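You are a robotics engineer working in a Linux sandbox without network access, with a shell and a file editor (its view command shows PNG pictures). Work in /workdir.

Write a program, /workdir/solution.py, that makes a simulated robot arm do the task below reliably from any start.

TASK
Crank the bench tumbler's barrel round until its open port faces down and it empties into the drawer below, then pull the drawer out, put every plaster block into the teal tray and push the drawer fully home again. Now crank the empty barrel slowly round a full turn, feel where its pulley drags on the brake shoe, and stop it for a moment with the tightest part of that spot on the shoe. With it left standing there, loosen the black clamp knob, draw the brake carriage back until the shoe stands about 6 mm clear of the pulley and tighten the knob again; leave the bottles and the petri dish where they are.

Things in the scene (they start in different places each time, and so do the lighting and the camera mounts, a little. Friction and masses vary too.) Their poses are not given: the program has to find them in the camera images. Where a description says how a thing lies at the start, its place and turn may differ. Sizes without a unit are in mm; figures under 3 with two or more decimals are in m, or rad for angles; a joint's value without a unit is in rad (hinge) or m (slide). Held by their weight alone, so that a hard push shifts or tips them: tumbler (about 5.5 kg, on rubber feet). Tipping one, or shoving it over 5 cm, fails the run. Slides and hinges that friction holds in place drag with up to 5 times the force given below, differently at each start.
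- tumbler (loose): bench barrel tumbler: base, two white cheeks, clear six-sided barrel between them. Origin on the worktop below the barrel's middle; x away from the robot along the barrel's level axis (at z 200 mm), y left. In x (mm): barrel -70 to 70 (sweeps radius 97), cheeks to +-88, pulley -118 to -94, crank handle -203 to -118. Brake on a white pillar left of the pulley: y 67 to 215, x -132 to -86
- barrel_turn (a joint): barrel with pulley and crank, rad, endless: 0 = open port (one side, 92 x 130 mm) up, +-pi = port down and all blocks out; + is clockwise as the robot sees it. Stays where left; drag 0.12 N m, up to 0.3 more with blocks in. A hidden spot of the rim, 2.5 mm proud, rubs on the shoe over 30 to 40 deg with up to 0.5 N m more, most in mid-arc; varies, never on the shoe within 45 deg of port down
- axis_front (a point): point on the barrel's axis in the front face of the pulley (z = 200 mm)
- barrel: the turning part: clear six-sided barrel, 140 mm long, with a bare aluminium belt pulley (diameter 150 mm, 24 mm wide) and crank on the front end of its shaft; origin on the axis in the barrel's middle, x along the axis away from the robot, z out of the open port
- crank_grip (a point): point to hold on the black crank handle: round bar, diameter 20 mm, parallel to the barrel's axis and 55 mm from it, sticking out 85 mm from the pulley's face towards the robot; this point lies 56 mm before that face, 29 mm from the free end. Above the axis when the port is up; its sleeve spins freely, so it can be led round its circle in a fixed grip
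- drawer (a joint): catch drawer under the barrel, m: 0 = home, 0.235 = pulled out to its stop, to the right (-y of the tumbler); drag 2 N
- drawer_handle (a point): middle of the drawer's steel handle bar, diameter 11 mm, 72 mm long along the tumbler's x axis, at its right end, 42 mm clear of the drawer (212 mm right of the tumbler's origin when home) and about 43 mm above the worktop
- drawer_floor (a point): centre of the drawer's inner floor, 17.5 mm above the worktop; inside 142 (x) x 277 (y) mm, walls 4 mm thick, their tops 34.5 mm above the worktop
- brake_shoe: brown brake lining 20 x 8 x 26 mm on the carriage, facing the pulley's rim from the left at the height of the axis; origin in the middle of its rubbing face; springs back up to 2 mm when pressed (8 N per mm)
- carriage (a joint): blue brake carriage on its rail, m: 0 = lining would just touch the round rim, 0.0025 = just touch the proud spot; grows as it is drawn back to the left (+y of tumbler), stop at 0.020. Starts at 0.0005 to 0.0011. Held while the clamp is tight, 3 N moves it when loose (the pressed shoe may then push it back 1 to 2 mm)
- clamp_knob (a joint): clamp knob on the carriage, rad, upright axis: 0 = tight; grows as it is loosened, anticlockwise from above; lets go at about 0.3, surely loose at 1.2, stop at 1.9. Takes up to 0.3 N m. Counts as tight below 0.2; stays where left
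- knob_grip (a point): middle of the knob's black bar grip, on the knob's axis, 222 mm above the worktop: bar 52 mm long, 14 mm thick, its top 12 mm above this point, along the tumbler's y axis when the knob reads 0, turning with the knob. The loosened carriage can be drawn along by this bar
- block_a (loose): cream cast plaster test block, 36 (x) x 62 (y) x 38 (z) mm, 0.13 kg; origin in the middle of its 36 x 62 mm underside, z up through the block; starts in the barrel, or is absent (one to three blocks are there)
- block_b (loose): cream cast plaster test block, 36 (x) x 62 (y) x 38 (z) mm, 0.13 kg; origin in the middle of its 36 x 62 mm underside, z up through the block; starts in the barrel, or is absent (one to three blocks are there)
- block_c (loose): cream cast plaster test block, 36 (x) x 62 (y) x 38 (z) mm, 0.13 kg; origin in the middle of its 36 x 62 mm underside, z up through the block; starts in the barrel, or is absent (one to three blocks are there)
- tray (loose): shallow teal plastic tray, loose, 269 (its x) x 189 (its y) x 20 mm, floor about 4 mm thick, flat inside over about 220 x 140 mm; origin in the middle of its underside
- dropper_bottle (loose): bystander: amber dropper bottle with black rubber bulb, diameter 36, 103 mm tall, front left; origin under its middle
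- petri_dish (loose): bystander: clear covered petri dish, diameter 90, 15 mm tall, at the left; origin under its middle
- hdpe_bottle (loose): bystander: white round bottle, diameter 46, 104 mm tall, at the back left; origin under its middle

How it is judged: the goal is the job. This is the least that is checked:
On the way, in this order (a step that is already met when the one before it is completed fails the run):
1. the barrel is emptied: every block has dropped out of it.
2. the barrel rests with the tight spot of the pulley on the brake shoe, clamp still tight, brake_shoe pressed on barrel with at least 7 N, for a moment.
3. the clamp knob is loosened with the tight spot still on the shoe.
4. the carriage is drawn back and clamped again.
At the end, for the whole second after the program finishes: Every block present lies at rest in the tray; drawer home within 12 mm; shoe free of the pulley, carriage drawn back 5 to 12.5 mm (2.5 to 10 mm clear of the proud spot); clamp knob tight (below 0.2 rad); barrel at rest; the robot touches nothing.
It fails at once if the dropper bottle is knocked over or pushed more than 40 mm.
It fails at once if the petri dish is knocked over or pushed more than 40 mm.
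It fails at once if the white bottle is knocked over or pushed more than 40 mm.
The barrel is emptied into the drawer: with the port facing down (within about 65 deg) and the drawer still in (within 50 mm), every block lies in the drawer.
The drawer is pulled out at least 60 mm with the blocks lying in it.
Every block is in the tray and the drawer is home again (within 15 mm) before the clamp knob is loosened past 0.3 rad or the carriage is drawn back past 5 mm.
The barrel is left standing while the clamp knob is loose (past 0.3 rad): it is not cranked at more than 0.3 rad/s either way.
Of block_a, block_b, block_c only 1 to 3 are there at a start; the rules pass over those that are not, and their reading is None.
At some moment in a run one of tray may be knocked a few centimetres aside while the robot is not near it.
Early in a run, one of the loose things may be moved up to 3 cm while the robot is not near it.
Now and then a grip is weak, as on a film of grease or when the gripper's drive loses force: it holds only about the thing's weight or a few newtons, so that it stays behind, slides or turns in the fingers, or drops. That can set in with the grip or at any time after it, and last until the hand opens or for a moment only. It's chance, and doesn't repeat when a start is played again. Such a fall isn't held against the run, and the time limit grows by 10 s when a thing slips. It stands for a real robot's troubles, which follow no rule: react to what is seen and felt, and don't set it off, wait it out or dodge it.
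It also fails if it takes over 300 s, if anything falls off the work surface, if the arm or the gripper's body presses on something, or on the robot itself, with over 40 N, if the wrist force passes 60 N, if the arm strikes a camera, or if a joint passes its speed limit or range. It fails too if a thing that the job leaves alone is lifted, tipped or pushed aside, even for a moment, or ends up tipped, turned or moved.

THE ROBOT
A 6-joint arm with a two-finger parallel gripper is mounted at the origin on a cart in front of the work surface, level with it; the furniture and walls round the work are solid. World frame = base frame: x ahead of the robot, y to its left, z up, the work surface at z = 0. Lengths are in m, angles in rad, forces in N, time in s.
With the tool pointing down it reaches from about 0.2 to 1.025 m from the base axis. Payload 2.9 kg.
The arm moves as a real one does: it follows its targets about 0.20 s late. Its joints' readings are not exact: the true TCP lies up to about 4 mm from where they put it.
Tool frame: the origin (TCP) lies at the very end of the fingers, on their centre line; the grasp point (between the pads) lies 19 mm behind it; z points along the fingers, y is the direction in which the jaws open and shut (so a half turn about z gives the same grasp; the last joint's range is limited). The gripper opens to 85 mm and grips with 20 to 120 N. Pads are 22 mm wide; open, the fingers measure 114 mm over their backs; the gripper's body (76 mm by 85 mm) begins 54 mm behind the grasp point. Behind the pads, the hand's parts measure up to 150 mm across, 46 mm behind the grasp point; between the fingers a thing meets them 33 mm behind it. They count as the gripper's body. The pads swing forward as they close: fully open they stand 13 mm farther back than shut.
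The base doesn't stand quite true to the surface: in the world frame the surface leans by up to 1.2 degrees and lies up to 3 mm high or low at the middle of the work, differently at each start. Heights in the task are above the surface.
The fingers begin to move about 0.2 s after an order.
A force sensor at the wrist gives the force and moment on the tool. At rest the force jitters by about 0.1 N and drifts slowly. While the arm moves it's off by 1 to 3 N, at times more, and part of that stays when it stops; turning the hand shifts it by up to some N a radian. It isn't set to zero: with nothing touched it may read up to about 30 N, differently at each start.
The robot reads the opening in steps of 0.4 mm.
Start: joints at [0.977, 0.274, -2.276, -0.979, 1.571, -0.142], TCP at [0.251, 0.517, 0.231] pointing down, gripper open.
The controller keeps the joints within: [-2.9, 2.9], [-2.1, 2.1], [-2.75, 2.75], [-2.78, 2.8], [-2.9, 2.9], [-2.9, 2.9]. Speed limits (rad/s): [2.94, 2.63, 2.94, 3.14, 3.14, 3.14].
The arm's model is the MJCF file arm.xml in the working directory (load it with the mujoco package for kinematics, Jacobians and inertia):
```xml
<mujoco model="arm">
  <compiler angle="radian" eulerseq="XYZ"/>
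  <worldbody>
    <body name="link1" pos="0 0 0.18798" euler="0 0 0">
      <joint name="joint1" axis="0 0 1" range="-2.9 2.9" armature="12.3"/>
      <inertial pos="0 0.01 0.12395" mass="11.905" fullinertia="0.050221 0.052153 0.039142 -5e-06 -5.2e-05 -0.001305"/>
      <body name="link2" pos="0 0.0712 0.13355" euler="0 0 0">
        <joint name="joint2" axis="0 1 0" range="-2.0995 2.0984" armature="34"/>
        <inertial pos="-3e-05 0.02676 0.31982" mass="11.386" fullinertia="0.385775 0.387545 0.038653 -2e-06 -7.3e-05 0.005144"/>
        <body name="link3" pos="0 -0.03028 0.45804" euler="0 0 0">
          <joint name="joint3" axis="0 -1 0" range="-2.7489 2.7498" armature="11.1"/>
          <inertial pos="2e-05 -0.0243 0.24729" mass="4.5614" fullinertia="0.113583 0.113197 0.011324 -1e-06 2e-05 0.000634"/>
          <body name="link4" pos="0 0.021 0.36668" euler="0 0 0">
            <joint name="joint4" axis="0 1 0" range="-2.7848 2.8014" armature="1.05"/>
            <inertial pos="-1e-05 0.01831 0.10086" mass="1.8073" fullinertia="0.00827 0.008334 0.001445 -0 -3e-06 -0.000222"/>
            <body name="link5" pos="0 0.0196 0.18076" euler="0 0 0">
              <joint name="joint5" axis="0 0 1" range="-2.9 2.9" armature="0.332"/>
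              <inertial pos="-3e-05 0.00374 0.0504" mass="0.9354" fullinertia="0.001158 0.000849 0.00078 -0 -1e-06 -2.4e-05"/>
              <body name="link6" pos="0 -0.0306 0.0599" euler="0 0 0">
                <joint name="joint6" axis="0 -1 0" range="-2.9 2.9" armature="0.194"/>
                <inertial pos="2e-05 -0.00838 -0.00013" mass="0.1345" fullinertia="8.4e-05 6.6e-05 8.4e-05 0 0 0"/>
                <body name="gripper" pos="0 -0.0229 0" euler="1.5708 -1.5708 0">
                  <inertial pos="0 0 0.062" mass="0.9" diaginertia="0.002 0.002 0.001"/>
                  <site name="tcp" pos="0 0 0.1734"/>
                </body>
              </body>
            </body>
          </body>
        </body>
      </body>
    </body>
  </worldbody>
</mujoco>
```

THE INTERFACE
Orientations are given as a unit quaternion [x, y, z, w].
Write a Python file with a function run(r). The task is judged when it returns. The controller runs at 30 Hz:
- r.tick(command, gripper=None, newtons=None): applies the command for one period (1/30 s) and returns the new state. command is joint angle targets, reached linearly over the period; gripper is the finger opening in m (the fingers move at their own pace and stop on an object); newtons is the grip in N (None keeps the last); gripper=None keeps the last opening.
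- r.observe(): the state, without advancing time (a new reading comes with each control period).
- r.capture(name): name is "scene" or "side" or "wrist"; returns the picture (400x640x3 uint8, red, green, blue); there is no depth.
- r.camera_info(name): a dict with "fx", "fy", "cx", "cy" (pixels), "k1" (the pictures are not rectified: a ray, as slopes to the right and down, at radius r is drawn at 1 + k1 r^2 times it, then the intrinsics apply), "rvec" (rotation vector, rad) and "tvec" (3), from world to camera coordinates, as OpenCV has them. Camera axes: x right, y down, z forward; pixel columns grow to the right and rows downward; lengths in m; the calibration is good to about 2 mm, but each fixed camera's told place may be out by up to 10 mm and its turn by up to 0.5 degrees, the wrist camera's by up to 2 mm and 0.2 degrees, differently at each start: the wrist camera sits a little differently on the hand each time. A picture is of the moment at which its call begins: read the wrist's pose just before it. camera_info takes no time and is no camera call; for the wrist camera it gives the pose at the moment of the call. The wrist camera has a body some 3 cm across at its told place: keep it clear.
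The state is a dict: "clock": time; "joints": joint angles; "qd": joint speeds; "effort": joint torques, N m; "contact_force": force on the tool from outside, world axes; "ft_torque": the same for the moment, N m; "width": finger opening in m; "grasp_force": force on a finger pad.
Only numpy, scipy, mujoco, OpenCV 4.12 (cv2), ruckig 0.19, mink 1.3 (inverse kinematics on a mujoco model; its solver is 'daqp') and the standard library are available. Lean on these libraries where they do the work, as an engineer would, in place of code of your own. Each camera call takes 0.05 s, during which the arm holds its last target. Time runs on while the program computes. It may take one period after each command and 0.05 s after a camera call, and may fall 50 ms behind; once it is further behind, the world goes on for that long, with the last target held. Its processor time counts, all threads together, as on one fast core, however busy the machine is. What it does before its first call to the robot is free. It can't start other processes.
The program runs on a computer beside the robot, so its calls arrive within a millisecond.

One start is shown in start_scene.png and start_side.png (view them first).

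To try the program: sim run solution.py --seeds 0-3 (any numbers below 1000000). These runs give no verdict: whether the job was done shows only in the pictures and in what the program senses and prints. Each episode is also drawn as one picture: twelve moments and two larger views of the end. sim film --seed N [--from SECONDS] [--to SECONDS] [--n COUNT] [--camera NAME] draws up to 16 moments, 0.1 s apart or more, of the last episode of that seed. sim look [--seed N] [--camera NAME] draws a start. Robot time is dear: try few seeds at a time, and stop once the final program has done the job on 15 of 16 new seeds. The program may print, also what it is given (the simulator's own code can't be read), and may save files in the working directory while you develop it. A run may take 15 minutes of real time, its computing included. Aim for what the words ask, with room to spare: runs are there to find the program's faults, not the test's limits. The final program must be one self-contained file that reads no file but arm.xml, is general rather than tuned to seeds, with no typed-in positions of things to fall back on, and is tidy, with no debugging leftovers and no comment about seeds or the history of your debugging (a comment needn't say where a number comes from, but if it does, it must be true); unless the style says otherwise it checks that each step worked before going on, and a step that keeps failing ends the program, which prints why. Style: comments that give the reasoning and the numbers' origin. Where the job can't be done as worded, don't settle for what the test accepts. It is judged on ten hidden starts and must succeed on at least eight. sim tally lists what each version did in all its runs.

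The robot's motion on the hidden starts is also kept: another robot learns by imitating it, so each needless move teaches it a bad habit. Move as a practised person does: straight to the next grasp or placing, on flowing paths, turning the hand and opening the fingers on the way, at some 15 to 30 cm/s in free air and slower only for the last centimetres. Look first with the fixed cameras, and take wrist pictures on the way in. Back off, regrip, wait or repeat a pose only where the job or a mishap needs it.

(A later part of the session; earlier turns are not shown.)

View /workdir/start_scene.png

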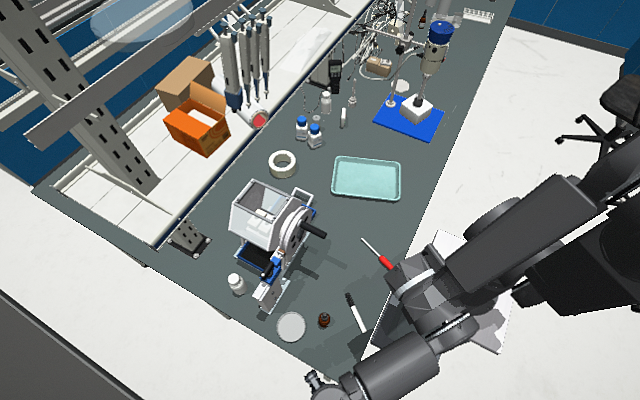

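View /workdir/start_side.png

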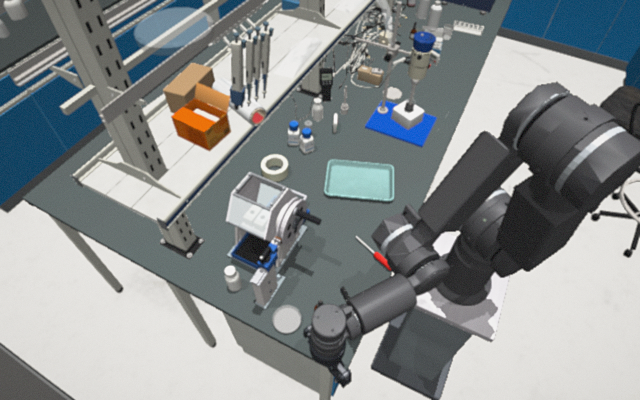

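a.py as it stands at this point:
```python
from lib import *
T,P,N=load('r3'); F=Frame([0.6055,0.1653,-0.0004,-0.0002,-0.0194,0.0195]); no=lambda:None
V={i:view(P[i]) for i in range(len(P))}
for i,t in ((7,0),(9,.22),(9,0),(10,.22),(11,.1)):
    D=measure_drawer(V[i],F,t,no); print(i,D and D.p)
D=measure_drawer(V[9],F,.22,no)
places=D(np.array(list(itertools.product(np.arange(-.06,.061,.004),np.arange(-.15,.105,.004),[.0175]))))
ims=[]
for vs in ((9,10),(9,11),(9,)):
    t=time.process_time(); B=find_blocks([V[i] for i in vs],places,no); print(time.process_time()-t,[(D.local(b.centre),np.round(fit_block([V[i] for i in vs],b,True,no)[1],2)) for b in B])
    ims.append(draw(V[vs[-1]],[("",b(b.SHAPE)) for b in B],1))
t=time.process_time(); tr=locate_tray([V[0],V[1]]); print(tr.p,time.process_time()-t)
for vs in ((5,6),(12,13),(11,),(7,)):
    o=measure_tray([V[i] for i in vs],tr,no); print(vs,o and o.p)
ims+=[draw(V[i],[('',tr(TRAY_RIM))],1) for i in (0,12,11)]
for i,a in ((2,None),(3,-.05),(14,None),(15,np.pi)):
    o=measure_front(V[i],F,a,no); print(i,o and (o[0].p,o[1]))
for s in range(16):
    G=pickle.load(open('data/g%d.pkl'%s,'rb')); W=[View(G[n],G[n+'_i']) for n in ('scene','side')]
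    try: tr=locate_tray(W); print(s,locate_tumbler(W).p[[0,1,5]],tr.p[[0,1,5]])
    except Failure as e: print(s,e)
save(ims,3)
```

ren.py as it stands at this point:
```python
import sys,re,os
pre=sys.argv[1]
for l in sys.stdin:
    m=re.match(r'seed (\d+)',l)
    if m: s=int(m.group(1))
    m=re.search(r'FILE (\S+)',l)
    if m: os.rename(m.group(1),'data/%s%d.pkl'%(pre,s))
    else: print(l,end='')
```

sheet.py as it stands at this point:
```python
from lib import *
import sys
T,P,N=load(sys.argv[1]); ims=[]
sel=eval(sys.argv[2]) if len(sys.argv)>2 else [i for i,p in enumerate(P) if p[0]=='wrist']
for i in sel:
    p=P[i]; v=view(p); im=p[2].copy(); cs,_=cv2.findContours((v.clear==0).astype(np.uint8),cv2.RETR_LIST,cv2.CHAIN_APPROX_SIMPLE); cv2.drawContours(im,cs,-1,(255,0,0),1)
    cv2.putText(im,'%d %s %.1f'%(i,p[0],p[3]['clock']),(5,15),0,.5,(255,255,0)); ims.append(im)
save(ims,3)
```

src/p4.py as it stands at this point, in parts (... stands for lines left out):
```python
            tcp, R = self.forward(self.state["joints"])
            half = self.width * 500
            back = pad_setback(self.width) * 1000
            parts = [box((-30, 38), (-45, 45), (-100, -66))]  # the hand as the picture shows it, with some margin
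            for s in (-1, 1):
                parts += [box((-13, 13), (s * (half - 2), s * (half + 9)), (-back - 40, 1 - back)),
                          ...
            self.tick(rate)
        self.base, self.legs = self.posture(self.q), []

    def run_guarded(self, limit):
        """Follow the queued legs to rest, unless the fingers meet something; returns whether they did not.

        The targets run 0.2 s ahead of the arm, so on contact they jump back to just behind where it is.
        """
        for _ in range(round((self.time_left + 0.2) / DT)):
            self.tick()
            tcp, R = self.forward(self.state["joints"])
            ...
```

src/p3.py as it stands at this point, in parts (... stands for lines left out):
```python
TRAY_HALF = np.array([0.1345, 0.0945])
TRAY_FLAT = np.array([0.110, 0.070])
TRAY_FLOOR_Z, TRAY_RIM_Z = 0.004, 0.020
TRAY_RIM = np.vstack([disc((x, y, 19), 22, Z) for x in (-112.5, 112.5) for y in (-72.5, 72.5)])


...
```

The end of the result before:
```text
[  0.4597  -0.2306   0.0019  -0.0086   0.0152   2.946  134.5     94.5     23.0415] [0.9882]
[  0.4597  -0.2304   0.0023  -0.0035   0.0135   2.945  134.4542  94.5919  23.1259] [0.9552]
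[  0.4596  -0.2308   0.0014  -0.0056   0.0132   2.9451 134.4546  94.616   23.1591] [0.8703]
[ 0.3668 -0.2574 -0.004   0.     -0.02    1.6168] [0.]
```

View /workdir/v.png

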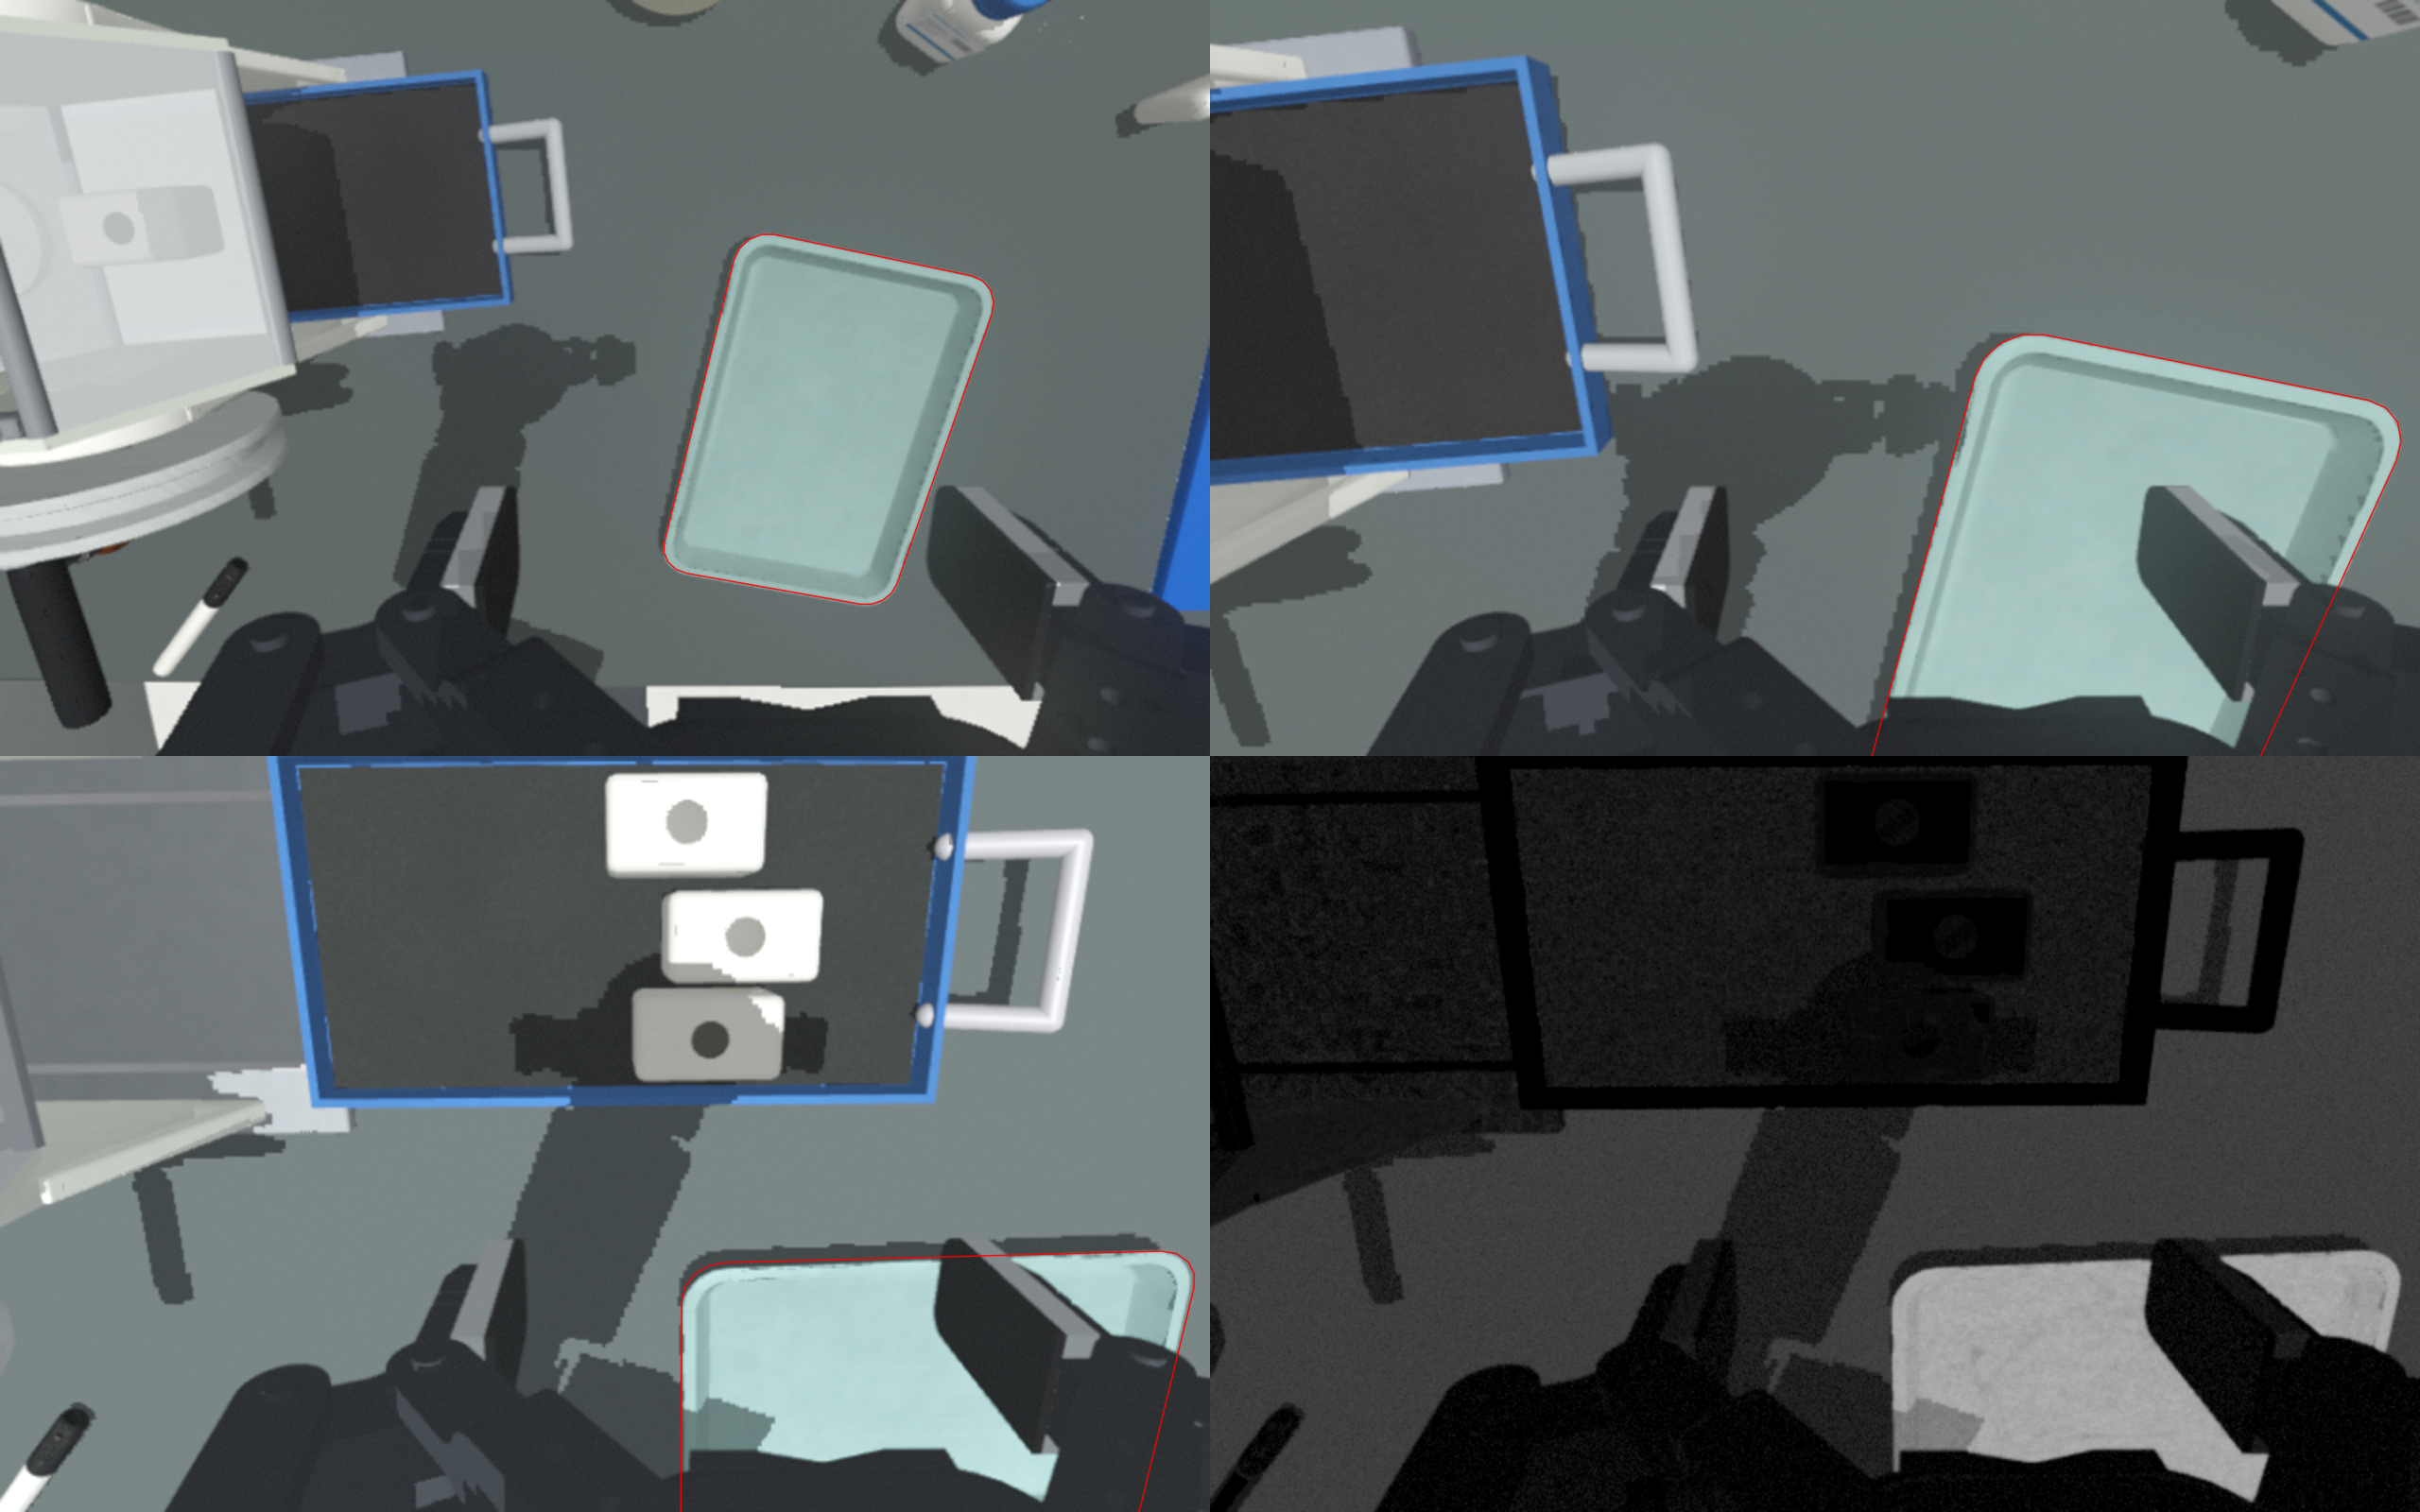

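```bash
cd /workdir; python3 - <<'E'
s=open('src/p4.py').read()
s=s.replace("box((-30, 38), (-45, 45), (-100, -66))]  # the hand as the picture shows it, with some margin","box((-30, 20), (-45, 45), (-100, -80))]  # the hand as the picture shows it, with some margin")
open('src/p4.py','w').write(s)
s=open('src/p3.py').read()
s=s.replace("disc((x, y, 19), 22, Z) for x in (-112.5, 112.5) for y in (-72.5, 72.5)","disc((x, y, 19), 23, Z) for x in (-111.5, 111.5) for y in (-71.5, 71.5)")
open('src/p3.py','w').write(s)
E
cat > src/p5.py <<'E'

# ------------------------------------------------------------------------------------- grips on the blocks

BLOCK_NEWTONS = 22  # ample for 0.13 kg, yet a block that lands early slides in the pads rather than jams


def hand_points(opening):
    """Points on the outside of the fingers, their links, the body and the camera, in the tool's frame."""
    half, back = opening * 500, pad_setback(opening) * 1000
    side = np.vstack([box((-11, 0, 11), (half, half + 8), (-back, -back - 15)),
                      box((-14, 14), (half, half + 14.5), (-back - 30,)),
                      box((-19, 19), (half + 27,), (-back - 42,)), box((-19, 19), (75,), (-65, -85))])
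    return np.vstack([side, side * [1, -1, 1], box((-38, 38), (-43, 43), (-73, -130, -200, -260)),
                      box((57, 87), (-39, -8), (-128, -158))])


def heading_of(R):
    return np.arctan2(R[1, 0], R[0, 0])


def can_reach(position, heading):
    """Whether the hand, pointing down, keeps joint 6 off its stops and the elbow off its fold."""
    bearing = np.arctan2(position[1], position[0]) - 0.14
    return abs(wrap(bearing - heading)) < 2.5 and np.hypot(*position[:2]) > 0.45


class Grip:
    """A way to hold a block: the TCP's pose, the block's size between the pads, and the opening to come with."""

    def __init__(self, block, position, R, size, opening, room):
        self.block, self.position, self.R = block, position, R
        self.size, self.opening, self.room = size, opening, room


def plan_grip(blocks, obstacles, heading, pace):
    """The roomiest grip on any of the blocks; of those with room enough, the plainest and the least turned.

    obstacles(points) is the distance from everything but the blocks.
    """
    best, best_worth = None, -np.inf
    for block in blocks:
        others = [other for other in blocks if other is not block]
        covered = any(other.centre[2] > block.centre[2] + 0.006 and other.distance(block.centre + 0.03 * Z) < 0.012
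                      for other in others)
        for axis, sign, tilt in itertools.product(range(3), (1, -1), (0, 0.35, -0.35)):
            across = sign * block.R[:, axis]
            if abs(across[2]) > 0.72:
                continue
            down = unit(across * across[2] - Z)
            R = np.c_[np.cross(across, down), across, down] @ turn(tilt * Y)
            if not can_reach(block.centre, heading_of(R)) and np.hypot(*block.centre[:2]) > 0.45:
                continue
            size = 2 * Block.HALF[axis]
            top = np.abs(block.R.T @ R[:, 2]) @ Block.HALF
            for depth, aside, gap in itertools.product((0.025, 0.016), (0, 0.008, -0.008), (0.010, 0.005)):
                position = block.centre + R @ [aside, 0, max(depth - top, -0.008) + pad_setback(size)]
                points = np.vstack([hand_points(size + 2 * gap), hand_points(size)[:12], hand_points(size)[24:36]])
                points = points @ R.T + position
                room = min([obstacles(points).min(), gap - 0.001] + [other.distance(points).min() for other in others])
                # All in mm of room; beyond 6 mm, more room is worth nothing.
                worth = (1000 * min(room, 0.006) - 30 * covered - 0.6 * abs(wrap(heading_of(R) - heading))
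                         - 4 * abs(tilt) - 3 * abs(across[2]) - 130 * abs(aside) + 60 * depth)
                if worth > best_worth:
                    best, best_worth = Grip(block, position, R, size, size + 2 * gap, room), worth
            pace()
    return best


def plan_placing(grip, tray, placed, obstacles):
    """The hand's pose that sets the block down in the tray, and the block as it will lie there.

    The places run along the tray so that three blocks fit at any heading.  The block is let go 2 mm above
    the floor, which is about how well that height is known.
    """
    held = Block(grip.R.T @ (grip.block.centre - grip.position), grip.R.T @ grip.block.R)
    # Level the face of the block that is nearest to lying down.
    face = max((s * axis for axis in grip.block.R.T for s in (1, -1)), key=lambda normal: normal @ tray.R[:, 2])
    levelled = Rotation.align_vectors([tray.R[:, 2]], [face])[0].as_matrix() @ grip.R
    fingers = hand_points(grip.size + 0.014)
    best, best_worth = None, -np.inf
    for x, y, swing in itertools.product((-0.068, 0, 0.068), (-0.025, 0, 0.025), np.radians(np.arange(-90, 91, 15))):
        R = turn(swing * tray.R[:, 2]) @ levelled
        height = np.abs(tray.R[:, 2] @ R @ held.R) @ Block.HALF
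        block = Block(tray([x, y, TRAY_FLOOR_Z + height]), R @ held.R)
        position = block.centre - R @ held.centre + 0.002 * Z
        points = np.vstack([fingers @ R.T + position, block(Block.CORNERS), block(Block.CORNERS * [1, 0, 1])])
        margin = (TRAY_FLAT - np.abs(tray.local(block(Block.CORNERS))[:, :2])).min()
        room = min([obstacles(points).min()] + [min(other.distance(points).min(), block.distance(other(Block.CORNERS)).min())
                                                for other in placed])
        worth = (1000 * (min(margin, 0.02) + 2 * min(room, 0.014)) - 5 * abs(swing)
                 - 30 * np.linalg.norm(position - grip.position) - 100 * (not can_reach(position, heading_of(R))))
        if worth > best_worth:
            best, best_worth = (position, R, block), worth
    return best

E
cat > src/p6.py <<'E'

# --------------------------------------------------------------------------------------------------- job

TRIES = 4
# Pointing straight down, the arm cannot fold tightly enough to lead the crank round.  With the wrist
# flipped and the hand leaning 35 degrees towards the pulley it can, and the camera faces the pulley.
CRANK_TILT = np.radians(35)
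CRANK_STANDOFF = np.array([-0.03, 0, 0.10])
# The wrist flips with the hand pointing to the right, so between crank and drawer it must clear the barrel's top.
BOW_OVER_BARREL = np.array([-0.06, -0.08, 0.235])
HANDLE_STANDOFF = np.array([-0.02, 0, 0.12])
KNOB_STANDOFF = np.array([0, 0.04, 0.08])  # from here the rail's end shows above the fingertips
CARRIAGE_GOAL = 0.0085  # the proud spot's 2.5 mm and 6 mm of clearance
KNOB_LOOSE = 1.4  # surely loose from 1.2, stop at 1.9
# Readings of the opening with each part in the grip; the pads sink in by about 1 mm.
CRANK_WIDTH, HANDLE_WIDTH, KNOB_WIDTH = 0.019, 0.010, 0.013


def find_tight_spot(angles, drags):
    """The middle of the arc of raised drag and the drag it adds there (N at the handle), or None."""
    grid = np.arange(angles[0] + 0.25, angles[-1] - 0.25, np.radians(0.5))
    drag = gaussian_filter1d(np.interp(grid, np.maximum.accumulate(angles), drags), 4)
    peak = drag.argmax()
    around = np.abs(grid - grid[peak])
    extra = drag - np.median(drag[(around > 0.42) & (around < 0.9)])  # the arc is at most 0.7 rad long
    # The flanks are steep, so they fix the middle better than the flat top does.
    low = np.flatnonzero(extra < extra[peak] / 2)
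    if extra[peak] < 3 or not low[0] < peak < low[-1]:
        return None
    begin, end = grid[low[low < peak][-1]], grid[low[low > peak][0]]
    return ((begin + end) / 2, extra[peak]) if 0.2 < end - begin < 0.7 else None


class Job:
    def __init__(self, robot):
        self.arm = Arm(robot)
        views = [self.arm.look("scene"), self.arm.look("side")]
        self.tumbler = locate_tumbler(views)
        self.tray = locate_tray(views)
        self.angle = 0.0  # the barrel's turn
        self.measured = False  # whether the wrist camera has seen the tumbler yet
        self.home = self.drawer = None  # the drawer's frame when home, and now
        self.placed = []  # the blocks in the tray, in the tray's frame

    def run(self):
        self.empty_barrel()
        self.open_drawer()
        self.move_blocks()
        self.close_drawer()
        self.bring_spot_to_shoe()
        self.set_brake()
        print("done")

    # Holding the tumbler's parts

    def close_on(self, width, newtons, *free):
        """Close the fingers as the arm comes to rest; returns whether they hold a thing of this width."""
        arm = self.arm
        arm.jaws(0.0, newtons)
        arm.wait(0.15)  # the fingers have not begun to move yet
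        arm.tare()
        for _ in range(45):
            if free:
                arm.give(*free)
            arm.tick()
            if arm.state["grasp_force"] > 0.8 * newtons:
                break
        arm.wait(0.1)
        return self.holds(width, newtons)

    def holds(self, width, newtons):
        return abs(self.arm.width - width) < 0.004 and self.arm.state["grasp_force"] > 0.5 * newtons

    def let_go(self, opening):
        arm = self.arm
        held = arm.width
        arm.jaws(opening)
        for _ in range(20):
            arm.tick()
            if arm.width > min(held + 0.006, opening - 0.001):
                break

    def work(self, width, newtons, free, until=0.0):
        """Follow the queued legs with a part in hand, giving way along `free`; stop if the grip fails."""
        arm = self.arm
        while arm.time_left > until:
            arm.give(*free)
            arm.tick()
            if not self.holds(width, newtons) or np.linalg.norm(arm.force) > 38:
                arm.halt()
                return False
        return True

    def read(self, measure, what):
        """Measure from a wrist picture taken on the way, or failing that from one taken at rest."""
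        for _ in range(3):
            result = measure(self.arm.look())
            if result is not None:
                return result
            self.arm.run()
            self.arm.wait(0.3)
        raise Failure(f"the wrist camera cannot make out {what}")

    # The crank

    def crank_posture(self, offset=(0, 0, 0)):
        R = self.tumbler.R @ hand(np.pi, CRANK_TILT)
        grip = self.tumbler(CRANK_AXIS + CRANK_RADIUS * spoke(self.angle) + offset)
        return self.arm.solve(grip + GRASP_DEPTH * R[:, 2], R, flipped=True)

    def see_front(self, view):
        """Take the tumbler's frame and the barrel's turn from a picture, if it shows them."""
        seen = measure_front(view, self.tumbler, not self.measured, self.arm.pace)
        if seen is not None:
            self.tumbler, self.angle = seen[0], self.angle + wrap(seen[1] - self.angle)
        return seen

    def take_crank(self, bow=(0, 0, 0)):
        """Go by the standoff to the crank and grip it."""
        arm = self.arm
        for _ in range(TRIES):
            arm.jaws(0.06)
            arm.move(self.crank_posture(CRANK_STANDOFF), overlap=0.4, bow=self.tumbler.R @ bow)
            arm.run(until=0.2)
            self.read(self.see_front, "the pulley")
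            arm.move(self.crank_posture(), 0.13, overlap=0.3)
            if not self.measured:  # a second, closer look, in case the tumbler has just been moved
                arm.run(until=0.7)
                if self.see_front(arm.look()):
                    arm.move(self.crank_posture(), NEAR_SPEED, overlap=1)
                self.measured = True
            arm.run(until=0.4)
            arm.tare()
            if arm.run_guarded(12, 0.1) and self.close_on(CRANK_WIDTH, 50, self.tumbler.R[:, 1]):
                return
            print("missed the crank")
            self.let_go(0.06)
            bow = (0, 0, 0)
        raise Failure("cannot get hold of the crank")

    def crank(self, to, speed):
        """Lead the handle round to an angle; returns the angles passed and the drags, or None on a slip.

        The circle's centre gives way to the radial and axial forces.  If it has to go far, the handle has
        slid in the pads, and the angles can no longer be trusted.
        """
        arm, T = self.arm, self.tumbler.R
        R, start, way = arm.forward(arm.q)[1], self.angle, np.sign(to - self.angle)
        ramp = Ramp(abs(to - start), speed, 1.2, 5)
        centre = first_centre = arm.base[:3] - CRANK_RADIUS * T @ spoke(start)
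        t, rate, felt = 0.0, 1.0, []
        while t < ramp.duration + 0.25:
            t += rate * DT
            self.angle = start + way * ramp(t)
            out = unit((arm.tcp - centre) @ T * [0, 1, 1])
            centre = centre + arm.give(T @ out, T[:, 0])
            arm.base = arm.solve(centre + CRANK_RADIUS * T @ spoke(self.angle), R, q=arm.q)
            felt.append((self.angle + wrap(np.arctan2(-out[1], out[2]) - self.angle),
                         -way * arm.force @ T @ np.cross(X, out)))
            arm.tick()
            # Slow down while the side force is high, to let the centre catch up.
            side = np.hypot(arm.force @ T @ out, arm.force @ T[:, 0])
            rate += 0.3 * (np.clip(2 - side / 18, 0.2, 1) - rate)
            if (not self.holds(CRANK_WIDTH, 50) or np.linalg.norm(arm.force) > 45
                    or np.linalg.norm(centre - first_centre) > 0.008):
                print("the crank slipped in the grip or is stuck")
                arm.wait(0.2)
                return None
        return np.array(felt).T

    def leave_crank(self, rise=CRANK_STANDOFF[2]):
        """Let go and draw back, reading the barrel's true turn on the way."""
        self.let_go(0.06)
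        self.arm.shift(self.tumbler.R @ [CRANK_STANDOFF[0], 0, rise])

    def empty_barrel(self):
        """Crank clockwise: the blocks then slide out towards the drawer's handle, the end that comes out first."""
        arm = self.arm
        bow = (0, 0, 0.03)
        for _ in range(TRIES):
            self.take_crank(bow)
            bow = (0, 0, 0)
            turned = self.crank(np.pi, 0.8) is not None
            self.leave_crank()
            if turned:
                arm.jaws(0.04)
                arm.move(self.handle_posture(self.tumbler, HANDLE_STANDOFF), overlap=0.3,
                         bow=self.tumbler.R @ BOW_OVER_BARREL)
                arm.run(until=arm.legs[-1][1].duration - 0.4)
                if self.see_front(arm.look()) is None or abs(self.angle - np.pi) < 0.2:
                    return
                arm.halt()
        raise Failure("cannot crank the port round to face down")

    def bring_spot_to_shoe(self):
        arm = self.arm
        bow = BOW_OVER_BARREL
        for _ in range(TRIES):
            self.take_crank(bow)
            bow = (0, 0, 0)
            if self.stop_on_spot():
                felt = self.angle
                # The way to the knob leads over the pulley's top, wherever the handle stands.
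                self.leave_crank(0.135 - CRANK_RADIUS * np.cos(felt))
                arm.jaws(0.04)
                arm.move(self.knob_posture(self.tumbler, CARRIAGE_START, 0, KNOB_STANDOFF), overlap=0.4,
                         bow=(-0.02, 0, 0.045))
                arm.run(until=arm.legs[-1][1].duration - 0.3 + 0.35 * (1 - np.cos(felt)) / 2)
                if self.see_front(arm.look()) is None or abs(self.angle - felt) < 0.09:
                    print(f"barrel stands at {self.angle:.3f}, felt {felt:.3f}")
                    return
                print("the barrel is not where the hand left it")
                arm.halt()
            else:
                self.leave_crank()
        raise Failure("cannot stop the barrel with its tight spot on the shoe")

    def stop_on_spot(self):
        """Feel round a full turn, go to the tight spot the shorter way, and check by the drag that it is on the shoe."""
        # The spot never rubs within 45 degrees of port down, so a turn that ends there passes it whole.
        end = self.angle + 2 * np.pi + min(wrap(np.pi - self.angle) % (2 * np.pi), 2 * np.pi) * (abs(wrap(self.angle - np.pi)) > 0.3)
        felt = self.crank(end, 0.7)
        spot = None if felt is None else find_tight_spot(*felt)
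        if spot is None:
            print("felt no clear tight spot")
            return False
        middle, extra = spot
        felt = self.crank(self.angle + wrap(middle - self.angle), 0.7)
        if felt is None:
            return False
        angles, drags = felt
        to_go = np.abs(angles - angles[-1])
        arrival = np.median(drags[(to_go > 0.005) & (to_go < 0.06)]) - np.median(drags[(to_go > 0.4) & (to_go < 0.7)])
        print(f"tight spot at {np.degrees(wrap(middle)):.0f} deg adds {extra:.1f} N; {arrival:.1f} N on stopping")
        self.arm.wait(0.4)
        return arrival > 0.75 * extra  # the drag follows the shoe's pressure, which is at least 11 N at the top

    # The drawer

    def handle_posture(self, drawer, offset=(0, 0, 0)):
        # The fingertips reach 14 mm below the bar's middle, which keeps them above the tray's rim.
        return self.arm.solve(drawer(DRAWER_HANDLE - 0.014 * Z + offset), drawer.R @ hand(0))

    @property
    def travel(self):
        return -self.home.local(self.drawer.origin)[1]

    def see_drawer(self, view):
        seen = measure_drawer(view, self.home, self.travel, self.arm.pace)
        if seen is not None:
            self.drawer = seen
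        return seen

    def slide_drawer(self, goal):
        """From the standoff, take the handle, slide the drawer to the travel goal() and let go."""
        arm = self.arm
        arm.jaws(0.04)
        arm.move(self.handle_posture(self.drawer, 0.035 * Z), 0.2, overlap=0.35)
        arm.move(self.handle_posture(self.drawer), NEAR_SPEED, overlap=0.35)
        arm.run(until=0.45)
        arm.tare()
        R = self.drawer.R
        if arm.run_guarded(10, 0.1) and self.close_on(HANDLE_WIDTH, 30, R[:, 1]):
            grasp = arm.goal[:3]
            arm.shift((self.travel - goal()) * R[:, 1], 0.12)
            if not self.work(HANDLE_WIDTH, 30, (R[:, 0], R[:, 2])):
                print("the drawer's handle slipped or the drawer is stuck")
            self.drawer = Frame(self.drawer.p + np.r_[arm.goal[:3] - grasp, 0, 0, 0])
        else:
            print("missed the drawer's handle")
        self.let_go(0.04)

    def free_travel(self):
        """How far to pull: to just short of the stop, or of the tray if that leaves the blocks within reach."""
        self.see_tray([self.arm.look("scene"), self.arm.look("side")])
        rim = self.tray(TRAY_RIM)
        rim = rim[cv2.convexHull(rim[:, :2].astype(np.float32), returnPoints=False)[:, 0]]
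        rim = self.home.local(np.linspace(rim, np.roll(rim, 1, axis=0), 30).reshape(-1, 3))
        ahead = -0.167 - rim[np.abs(rim[:, 0]) < 0.083, 1] - 0.01
        return np.clip(ahead.min(initial=1), 0.17, DRAWER_TRAVEL - 0.008)

    def open_drawer(self):
        arm = self.arm
        self.home = self.drawer = self.tumbler
        arm.run(until=0.1)
        self.home = self.read(self.see_drawer, "the drawer")
        self.tray = Frame(np.r_[self.tray.p[:2], self.ground(self.tray.origin)[2], self.home.p[3:5], self.tray.p[5]])
        for _ in range(TRIES):
            self.slide_drawer(self.free_travel)
            arm.shift(0.09 * Z)
            if self.travel > 0.16:
                return
            arm.run()
            self.read(self.see_drawer, "the drawer")
        raise Failure("cannot pull the drawer out")

    def close_drawer(self):
        arm = self.arm
        for _ in range(TRIES):
            self.slide_drawer(lambda: 0.0005)
            arm.move(self.handle_posture(self.drawer, HANDLE_STANDOFF + 0.015 * Z))
            arm.run(until=0.4)
            arm.wait(0.1)
            self.read(self.see_drawer, "the drawer")
            print(f"drawer {1000 * self.travel:.1f} mm out")
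            if self.travel < 0.006:
                return
        raise Failure("cannot push the drawer home")

    # The blocks

    def ground(self, points):
        """These points dropped onto the bench."""
        return self.home(self.home.local(points) * [1, 1, 0])

    def see_tray(self, views):
        self.tray = measure_tray(views, self.tray, self.arm.pace) or self.tray

    def in_tray(self, block):
        """Whether the block is down in the tray, not on its rim or propped against it from outside."""
        corners = self.tray.local(block(Block.CORNERS))
        return np.all(np.abs(corners[:, :2]) < TRAY_HALF - 0.008) and corners[:, 2].min() < 0.012

    def blocks_in_tray(self):
        return [Block(self.tray(block.centre), self.tray.R @ block.R) for block in self.placed]

    def fixtures(self, points):
        """Distance from the bench, the tumbler and the drawer with its handle."""
        t, d = self.home.local(points), self.drawer.local(points)
        walls = np.maximum(box_distance(d, (-0.075, -0.167, 0), (0.075, 0.118, DRAWER_RIM_Z)),
                           -box_distance(d, (-0.071, -0.160, DRAWER_FLOOR_Z), (0.071, 0.114, 1)))
        return np.min([t[:, 2], walls, box_distance(d, (-0.042, -0.218, 0.03), (0.042, -0.165, 0.049)),
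                       box_distance(t, (-0.12, -0.10, 0), (0.09, 0.22, 0.30))], axis=0)

    def obstacles(self, points):
        tray = box_distance(self.tray.local(points), np.r_[-TRAY_HALF, 0], np.r_[TRAY_HALF, TRAY_RIM_Z])
        return np.min([self.fixtures(points), tray] + [block.distance(points) for block in self.blocks_in_tray()], axis=0)

    def drawer_places(self):
        return self.drawer(list(itertools.product(np.arange(-0.06, 0.061, 0.005), np.arange(-0.15, 0.101, 0.005),
                                                  [DRAWER_FLOOR_Z])))

    def places_round(self, point):
        """Spots on whatever lies within 14 cm of a point, short of the tumbler and of the clutter behind the drawer."""
        near = np.arange(-0.14, 0.141, 0.005)
        spots = self.ground(point + np.array(list(itertools.product(near, near, [0]))))
        t, d = self.home.local(spots), self.drawer.local(spots)
        in_drawer = box_distance(d, (-0.075, -0.167, -1), (0.075, 0.118, 1)) < 0
        in_tray = np.all(np.abs(self.tray.local(spots)[:, :2]) < TRAY_HALF, axis=1)
        spots += np.where(in_drawer, DRAWER_FLOOR_Z, in_tray * TRAY_FLOOR_Z)[:, None] * Z
        return spots[(t[:, 1] < -0.11) & (t[:, 0] < 0.08)]

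    def survey_drawer(self):
        """Rise over the open drawer and find the blocks in it, from two pictures taken on the way."""
        arm = self.arm
        arm.jaws(0.08)
        arm.move(arm.solve(self.drawer([-0.025, -0.075, 0.155]), self.drawer.R @ hand(0)), 0.2, overlap=0.4)
        arm.run(until=0.55)
        views = [arm.look()]
        arm.run()
        views.append(arm.look())
        if self.see_drawer(views[1]) is None:
            self.read(self.see_drawer, "the drawer")
        return find_blocks(views, self.drawer_places(), arm.pace)

    def survey_round(self, point):
        """After a mishap, look again at all that lies round a point; returns the blocks not in the tray."""
        arm = self.arm
        arm.jaws(0.085)
        bearing = unit(point * [1, 1, 0])
        over = self.ground(bearing * max(np.hypot(*point[:2]) - 0.03, 0.46))
        over = self.home(np.minimum(self.home.local(over), [1, -0.24, 1]))
        arm.shift(max(0.14 - arm.goal[2], 0) * Z)
        views = []
        for side in (-0.08, 0):
            arm.move(arm.solve(over + [0, side, 0.25], self.home.R @ hand(0)), overlap=0.4)
            arm.run()
            views.append(arm.look())
        self.see_tray(views)
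        self.see_drawer(views[1])
        loose = []
        for block in find_blocks(views, self.places_round(point), arm.pace):
            if not self.in_tray(block):
                loose.append(block)
            elif all(other.distance(block.centre) > 0 for other in self.blocks_in_tray()):
                self.note_placed(block)
        return loose

    def note_placed(self, block):
        self.placed.append(Block(self.tray.local(block.centre), self.tray.R.T @ block.R))

    def over(self, position, R, height):
        """The posture that lies back along the fingers from this pose, at a height above the bench."""
        return self.arm.solve(position - R[:, 2] * max(height - self.home.local(position)[2], 0.04) / -R[2, 2], R)

    def pick(self, grip):
        """Come down on the block and grip it; returns whether it is held."""
        arm = self.arm
        arm.jaws(grip.opening)
        arm.move(arm.solve(grip.position - 0.045 * grip.R[:, 2], grip.R), 0.2, overlap=0.35)
        tight = grip.room < 0.004
        arm.move(arm.solve(grip.position, grip.R), 0.04 if tight else NEAR_SPEED, overlap=0 if tight else 0.2)
        arm.run(until=arm.legs[-1][1].duration - 0.2)
        arm.tare()
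        if not arm.run_guarded(7, 0.1):
            return False
        # The tray may have been knocked; the time the fingers take to close is free for looking.
        arm.jaws(0.0, BLOCK_NEWTONS)
        self.see_tray([arm.look("scene"), arm.look("side")])
        return self.close_on(grip.size - 0.001, BLOCK_NEWTONS)

    def carry(self, grip, clear_height):
        """Lift the block, carry it low to the tray and set it down; returns it as placed, or None if it fell."""
        arm = self.arm

        def still_held(until):
            while arm.time_left > until:
                arm.tick()
                if arm.width < grip.size - 0.008 or arm.state["grasp_force"] < 0.5:
                    return False
            return True

        bottom = self.home.local(grip.block(Block.CORNERS))[:, 2].min()
        height = self.home.local(grip.position)[2] + max(clear_height - bottom, 0.03)
        arm.move(self.over(grip.position, grip.R, height), 0.2)
        position, R, block = plan_placing(grip, self.tray, self.blocks_in_tray(), self.fixtures)
        arm.move(self.over(position, R, height), overlap=0.25)
        if not still_held(0.3):
            return None
        # A last look at the tray from close by; the place moves with it.
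        before = self.tray
        self.see_tray([arm.look()])
        position, R = self.tray(before.local(position)), self.tray.R @ before.R.T @ R
        block = Block(self.tray(before.local(block.centre)), self.tray.R @ before.R.T @ block.R)
        if np.linalg.norm(self.tray.origin - before.origin) > 0.01:
            arm.move(self.over(position, R, height), overlap=1)
        arm.move(arm.solve(position + 0.014 * Z, R), 0.2, overlap=0.25)
        arm.move(arm.solve(position, R), 0.04, overlap=0.2)
        if not still_held(0.6):
            return None
        arm.tare()
        arm.run_guarded(5, 0.05)
        if arm.width < grip.size - 0.008:
            return None
        self.let_go(min(grip.size + 0.014, 0.085))
        arm.move(self.over(position, R, max(height, 0.11)))
        return block

    def move_blocks(self):
        arm = self.arm
        blocks = self.survey_drawer()
        count = len(blocks)
        print(f"{count} block(s) in the drawer")
        if count == 0:
            raise Failure("no block has come out of the barrel")
        for _ in range(count + 2 * TRIES):
            if not blocks:
                # Look the drawer over once more on the way to its handle.
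                arm.jaws(0.04)
                arm.move(self.handle_posture(self.drawer, HANDLE_STANDOFF + 0.03 * Y), overlap=0.4)
                arm.run(until=0.1)
                view = arm.look()
                self.see_drawer(view)
                if len(self.placed) >= count and not find_blocks([view], self.drawer_places(), arm.pace):
                    return
                blocks = self.survey_drawer() or self.survey_round((self.drawer(-0.08 * Y) + self.tray.origin) / 2)
                if not blocks and len(self.placed) < count:
                    raise Failure("a block is lost")
                continue
            blocks = self.move_block(blocks)
        raise Failure("cannot get every block into the tray")

    def move_block(self, blocks):
        """Try to move one of the blocks to the tray; returns those that are left."""
        arm = self.arm
        grip = plan_grip(blocks, self.obstacles, arm.goal[5], arm.pace)
        rest = [block for block in blocks if block is not grip.block]
        if np.linalg.norm((arm.goal[:3] - grip.position)[:2]) > 0.08:
            # Coming from afar, see on the way in that the block still lies as it did.
            arm.move(self.over(grip.position, grip.R, 0.125), overlap=0.4)
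            arm.jaws(grip.opening)
            arm.run(until=0.15)
            block, mark = fit_block([arm.look()], grip.block, abs(grip.block.R[2]).max() > 0.99, arm.pace)
            print(f'refit {mark:.2f}', block.centre - grip.block.centre)
            if mark < 0.35 or np.linalg.norm(block.centre - grip.block.centre) > 0.012:
                print("a block has shifted")
                return self.resurvey(block.centre, rest)
            moved = block.R @ grip.block.R.T
            grip = Grip(block, block.centre + moved @ (grip.position - grip.block.centre), moved @ grip.R,
                        grip.size, grip.opening, grip.room)
        print(f'grip size {grip.size:.3f} room {grip.room:.4f} head {heading_of(grip.R):.2f}', self.drawer.local(grip.block.centre), grip.block.R[2])
        if not self.pick(grip):
            print("missed a block")
            self.let_go(grip.opening)
            arm.move(self.over(grip.position, grip.R, 0.12))
            return self.resurvey(grip.block.centre, rest)
        # Carried low, so that a block that slips does not fall far: 20 mm over the handle and the other blocks.
        tops = [self.home.local(block(Block.CORNERS))[:, 2].max() for block in rest + self.blocks_in_tray()]
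        block = self.carry(grip, max(tops + [0.049]) + 0.02)
        if block is None:
            print("a block slipped from the fingers")
            where = arm.tcp
            arm.halt()
            return self.resurvey(where, rest)
        arm.run(until=0.15)
        seen, mark = fit_block([arm.look()], block, True, arm.pace)
        print(f'placed {mark:.2f}', self.tray.local(seen.centre), seen.centre - block.centre)
        if mark < 0.35 or not self.in_tray(seen):
            print("a block does not lie as it was put")
            return self.resurvey(block.centre, rest)
        self.note_placed(seen)
        return rest

    def resurvey(self, point, known):
        """The blocks outside the tray: those now seen round the point, and the known ones further off."""
        seen = self.survey_round(point)
        return seen + [block for block in known if np.abs(block.centre - point)[:2].max() > 0.13
                       and all(other.distance(block.centre) > 0 for other in seen)]

    # The brake

    def knob_posture(self, frame, travel, knob, offset=(0, 0, 0)):
        # The fingertips stay 4 mm above the carriage's post; the camera is on the barrel's side, well above it.
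        return self.arm.solve(frame(KNOB + travel * Y - 0.0045 * Z + offset), frame.R @ hand(knob - np.pi / 2))

    def set_brake(self):
        arm = self.arm
        frame, travel, knob = self.tumbler, CARRIAGE_START, 0.0
        arm.run(until=0.05)
        for attempt in range(TRIES + 1):
            frame, travel, knob = self.read(
                lambda view: measure_brake(view, frame, travel, knob, attempt > 0, arm.pace), "the clamp knob")
            print(f"carriage at {1000 * travel:.1f} mm, knob at {knob:.2f} rad")
            drawn_back = abs(travel - CARRIAGE_GOAL) < 0.002
            if drawn_back and knob < 0.1:
                return
            if attempt == TRIES:
                raise Failure("cannot set and clamp the brake carriage")
            arm.move(self.knob_posture(frame, travel, knob, 0.03 * Z), 0.2, overlap=0.3)
            arm.move(self.knob_posture(frame, travel, knob), 0.06, overlap=0.25)
            arm.run(until=0.45)
            arm.tare()
            free = frame.R[:, 0], frame.R[:, 2]
            if arm.run_guarded(10, 0.1) and self.close_on(KNOB_WIDTH, 90, frame.R @ turn(knob * Z) @ X):
                if drawn_back:
                    arm.move(arm.goal + [0, 0, 0, 0, 0, -knob - 0.02], 0.2)
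                else:
                    arm.move(arm.goal + [0, 0, 0, 0, 0, KNOB_LOOSE - knob], 0.2)
                    arm.move(arm.goal + np.r_[(CARRIAGE_GOAL - travel) * frame.R[:, 1], 0, 0, 0], 0.015, overlap=0.1)
                    arm.move(arm.goal + [0, 0, 0, 0, 0, -KNOB_LOOSE - 0.02], 0.2, overlap=0.05)
                if not self.work(KNOB_WIDTH, 90, free):
                    print("the knob slipped in the grip")
                arm.wait(0.15)
            else:
                print("missed the knob")
            self.let_go(0.04)
            arm.shift(0.035 * Z, 0.2)
            arm.move(self.knob_posture(frame, CARRIAGE_START, 0, KNOB_STANDOFF), 0.2, overlap=0.3)
            arm.run()
            arm.wait(0.2)


def run(r):
    try:
        Job(r).run()
    except Failure as failure:
        print(f"giving up: {failure}")
E
python3 - <<'E'
s=open('src/p4.py').read()
s=s.replace("def run_guarded(self, limit):","def run_guarded(self, limit, linger):").replace("self.time_left + 0.2) / DT","self.time_left + linger) / DT")
open('src/p4.py','w').write(s)
E
cat > go.sh <<'E'
#!/bin/bash
cat src/p*.py rec.py > dev.py; sim run dev.py --seeds $1 | python3 ren.py r
E
chmod +x go.sh; python3 sheet.py r3 "[3,4,7,9,15,17]"; time ./go.sh 0
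```

View /workdir/v.png

```text
seed 0: ran (73.95 s, 0.47 s of it while the program computed)
  peaks (forces smoothed over 0.04 s; joint_speed as a share of its limit): {'wrist_N': 24.68, 'joint_speed': 0.79}
  printed:
    20.7 2 block(s) in the drawer
    21.0 grip size 0.062 room 0.0090 head -0.06 [-0.0392 -0.0453  0.0365] [0. 0. 1.]
    27.2 placed 0.34 [-0.0003 -0.0002  0.023 ] [0.0004 0.0001 0.    ]
    27.2 a block does not lie as it was put
    31.4 refit 1.05 [-0.      0.0005  0.    ]
    31.4 grip size 0.062 room 0.0090 head -0.05 [ 0.0358 -0.0648  0.0363] [0. 0. 1.]
    37.2 placed 0.40 [-0.0689  0.0008  0.023 ] [ 0.0008 -0.0009  0.    ]
    42.8 drawer 5.2 mm out
    60.9 tight spot at -98 deg adds 11.2 N; 10.7 N on stopping
    62.5 barrel stands at 10.856, felt 10.864
    64.9 carriage at 0.8 mm, knob at 0.01 rad
    72.7 carriage at 7.5 mm, knob at -0.00 rad
    72.7 done
seed 0 drawn, picture: /workdir/pics/film_25_0.png
1 run

real	5m6.296s
user	0m0.105s
sys	0m0.045s
```

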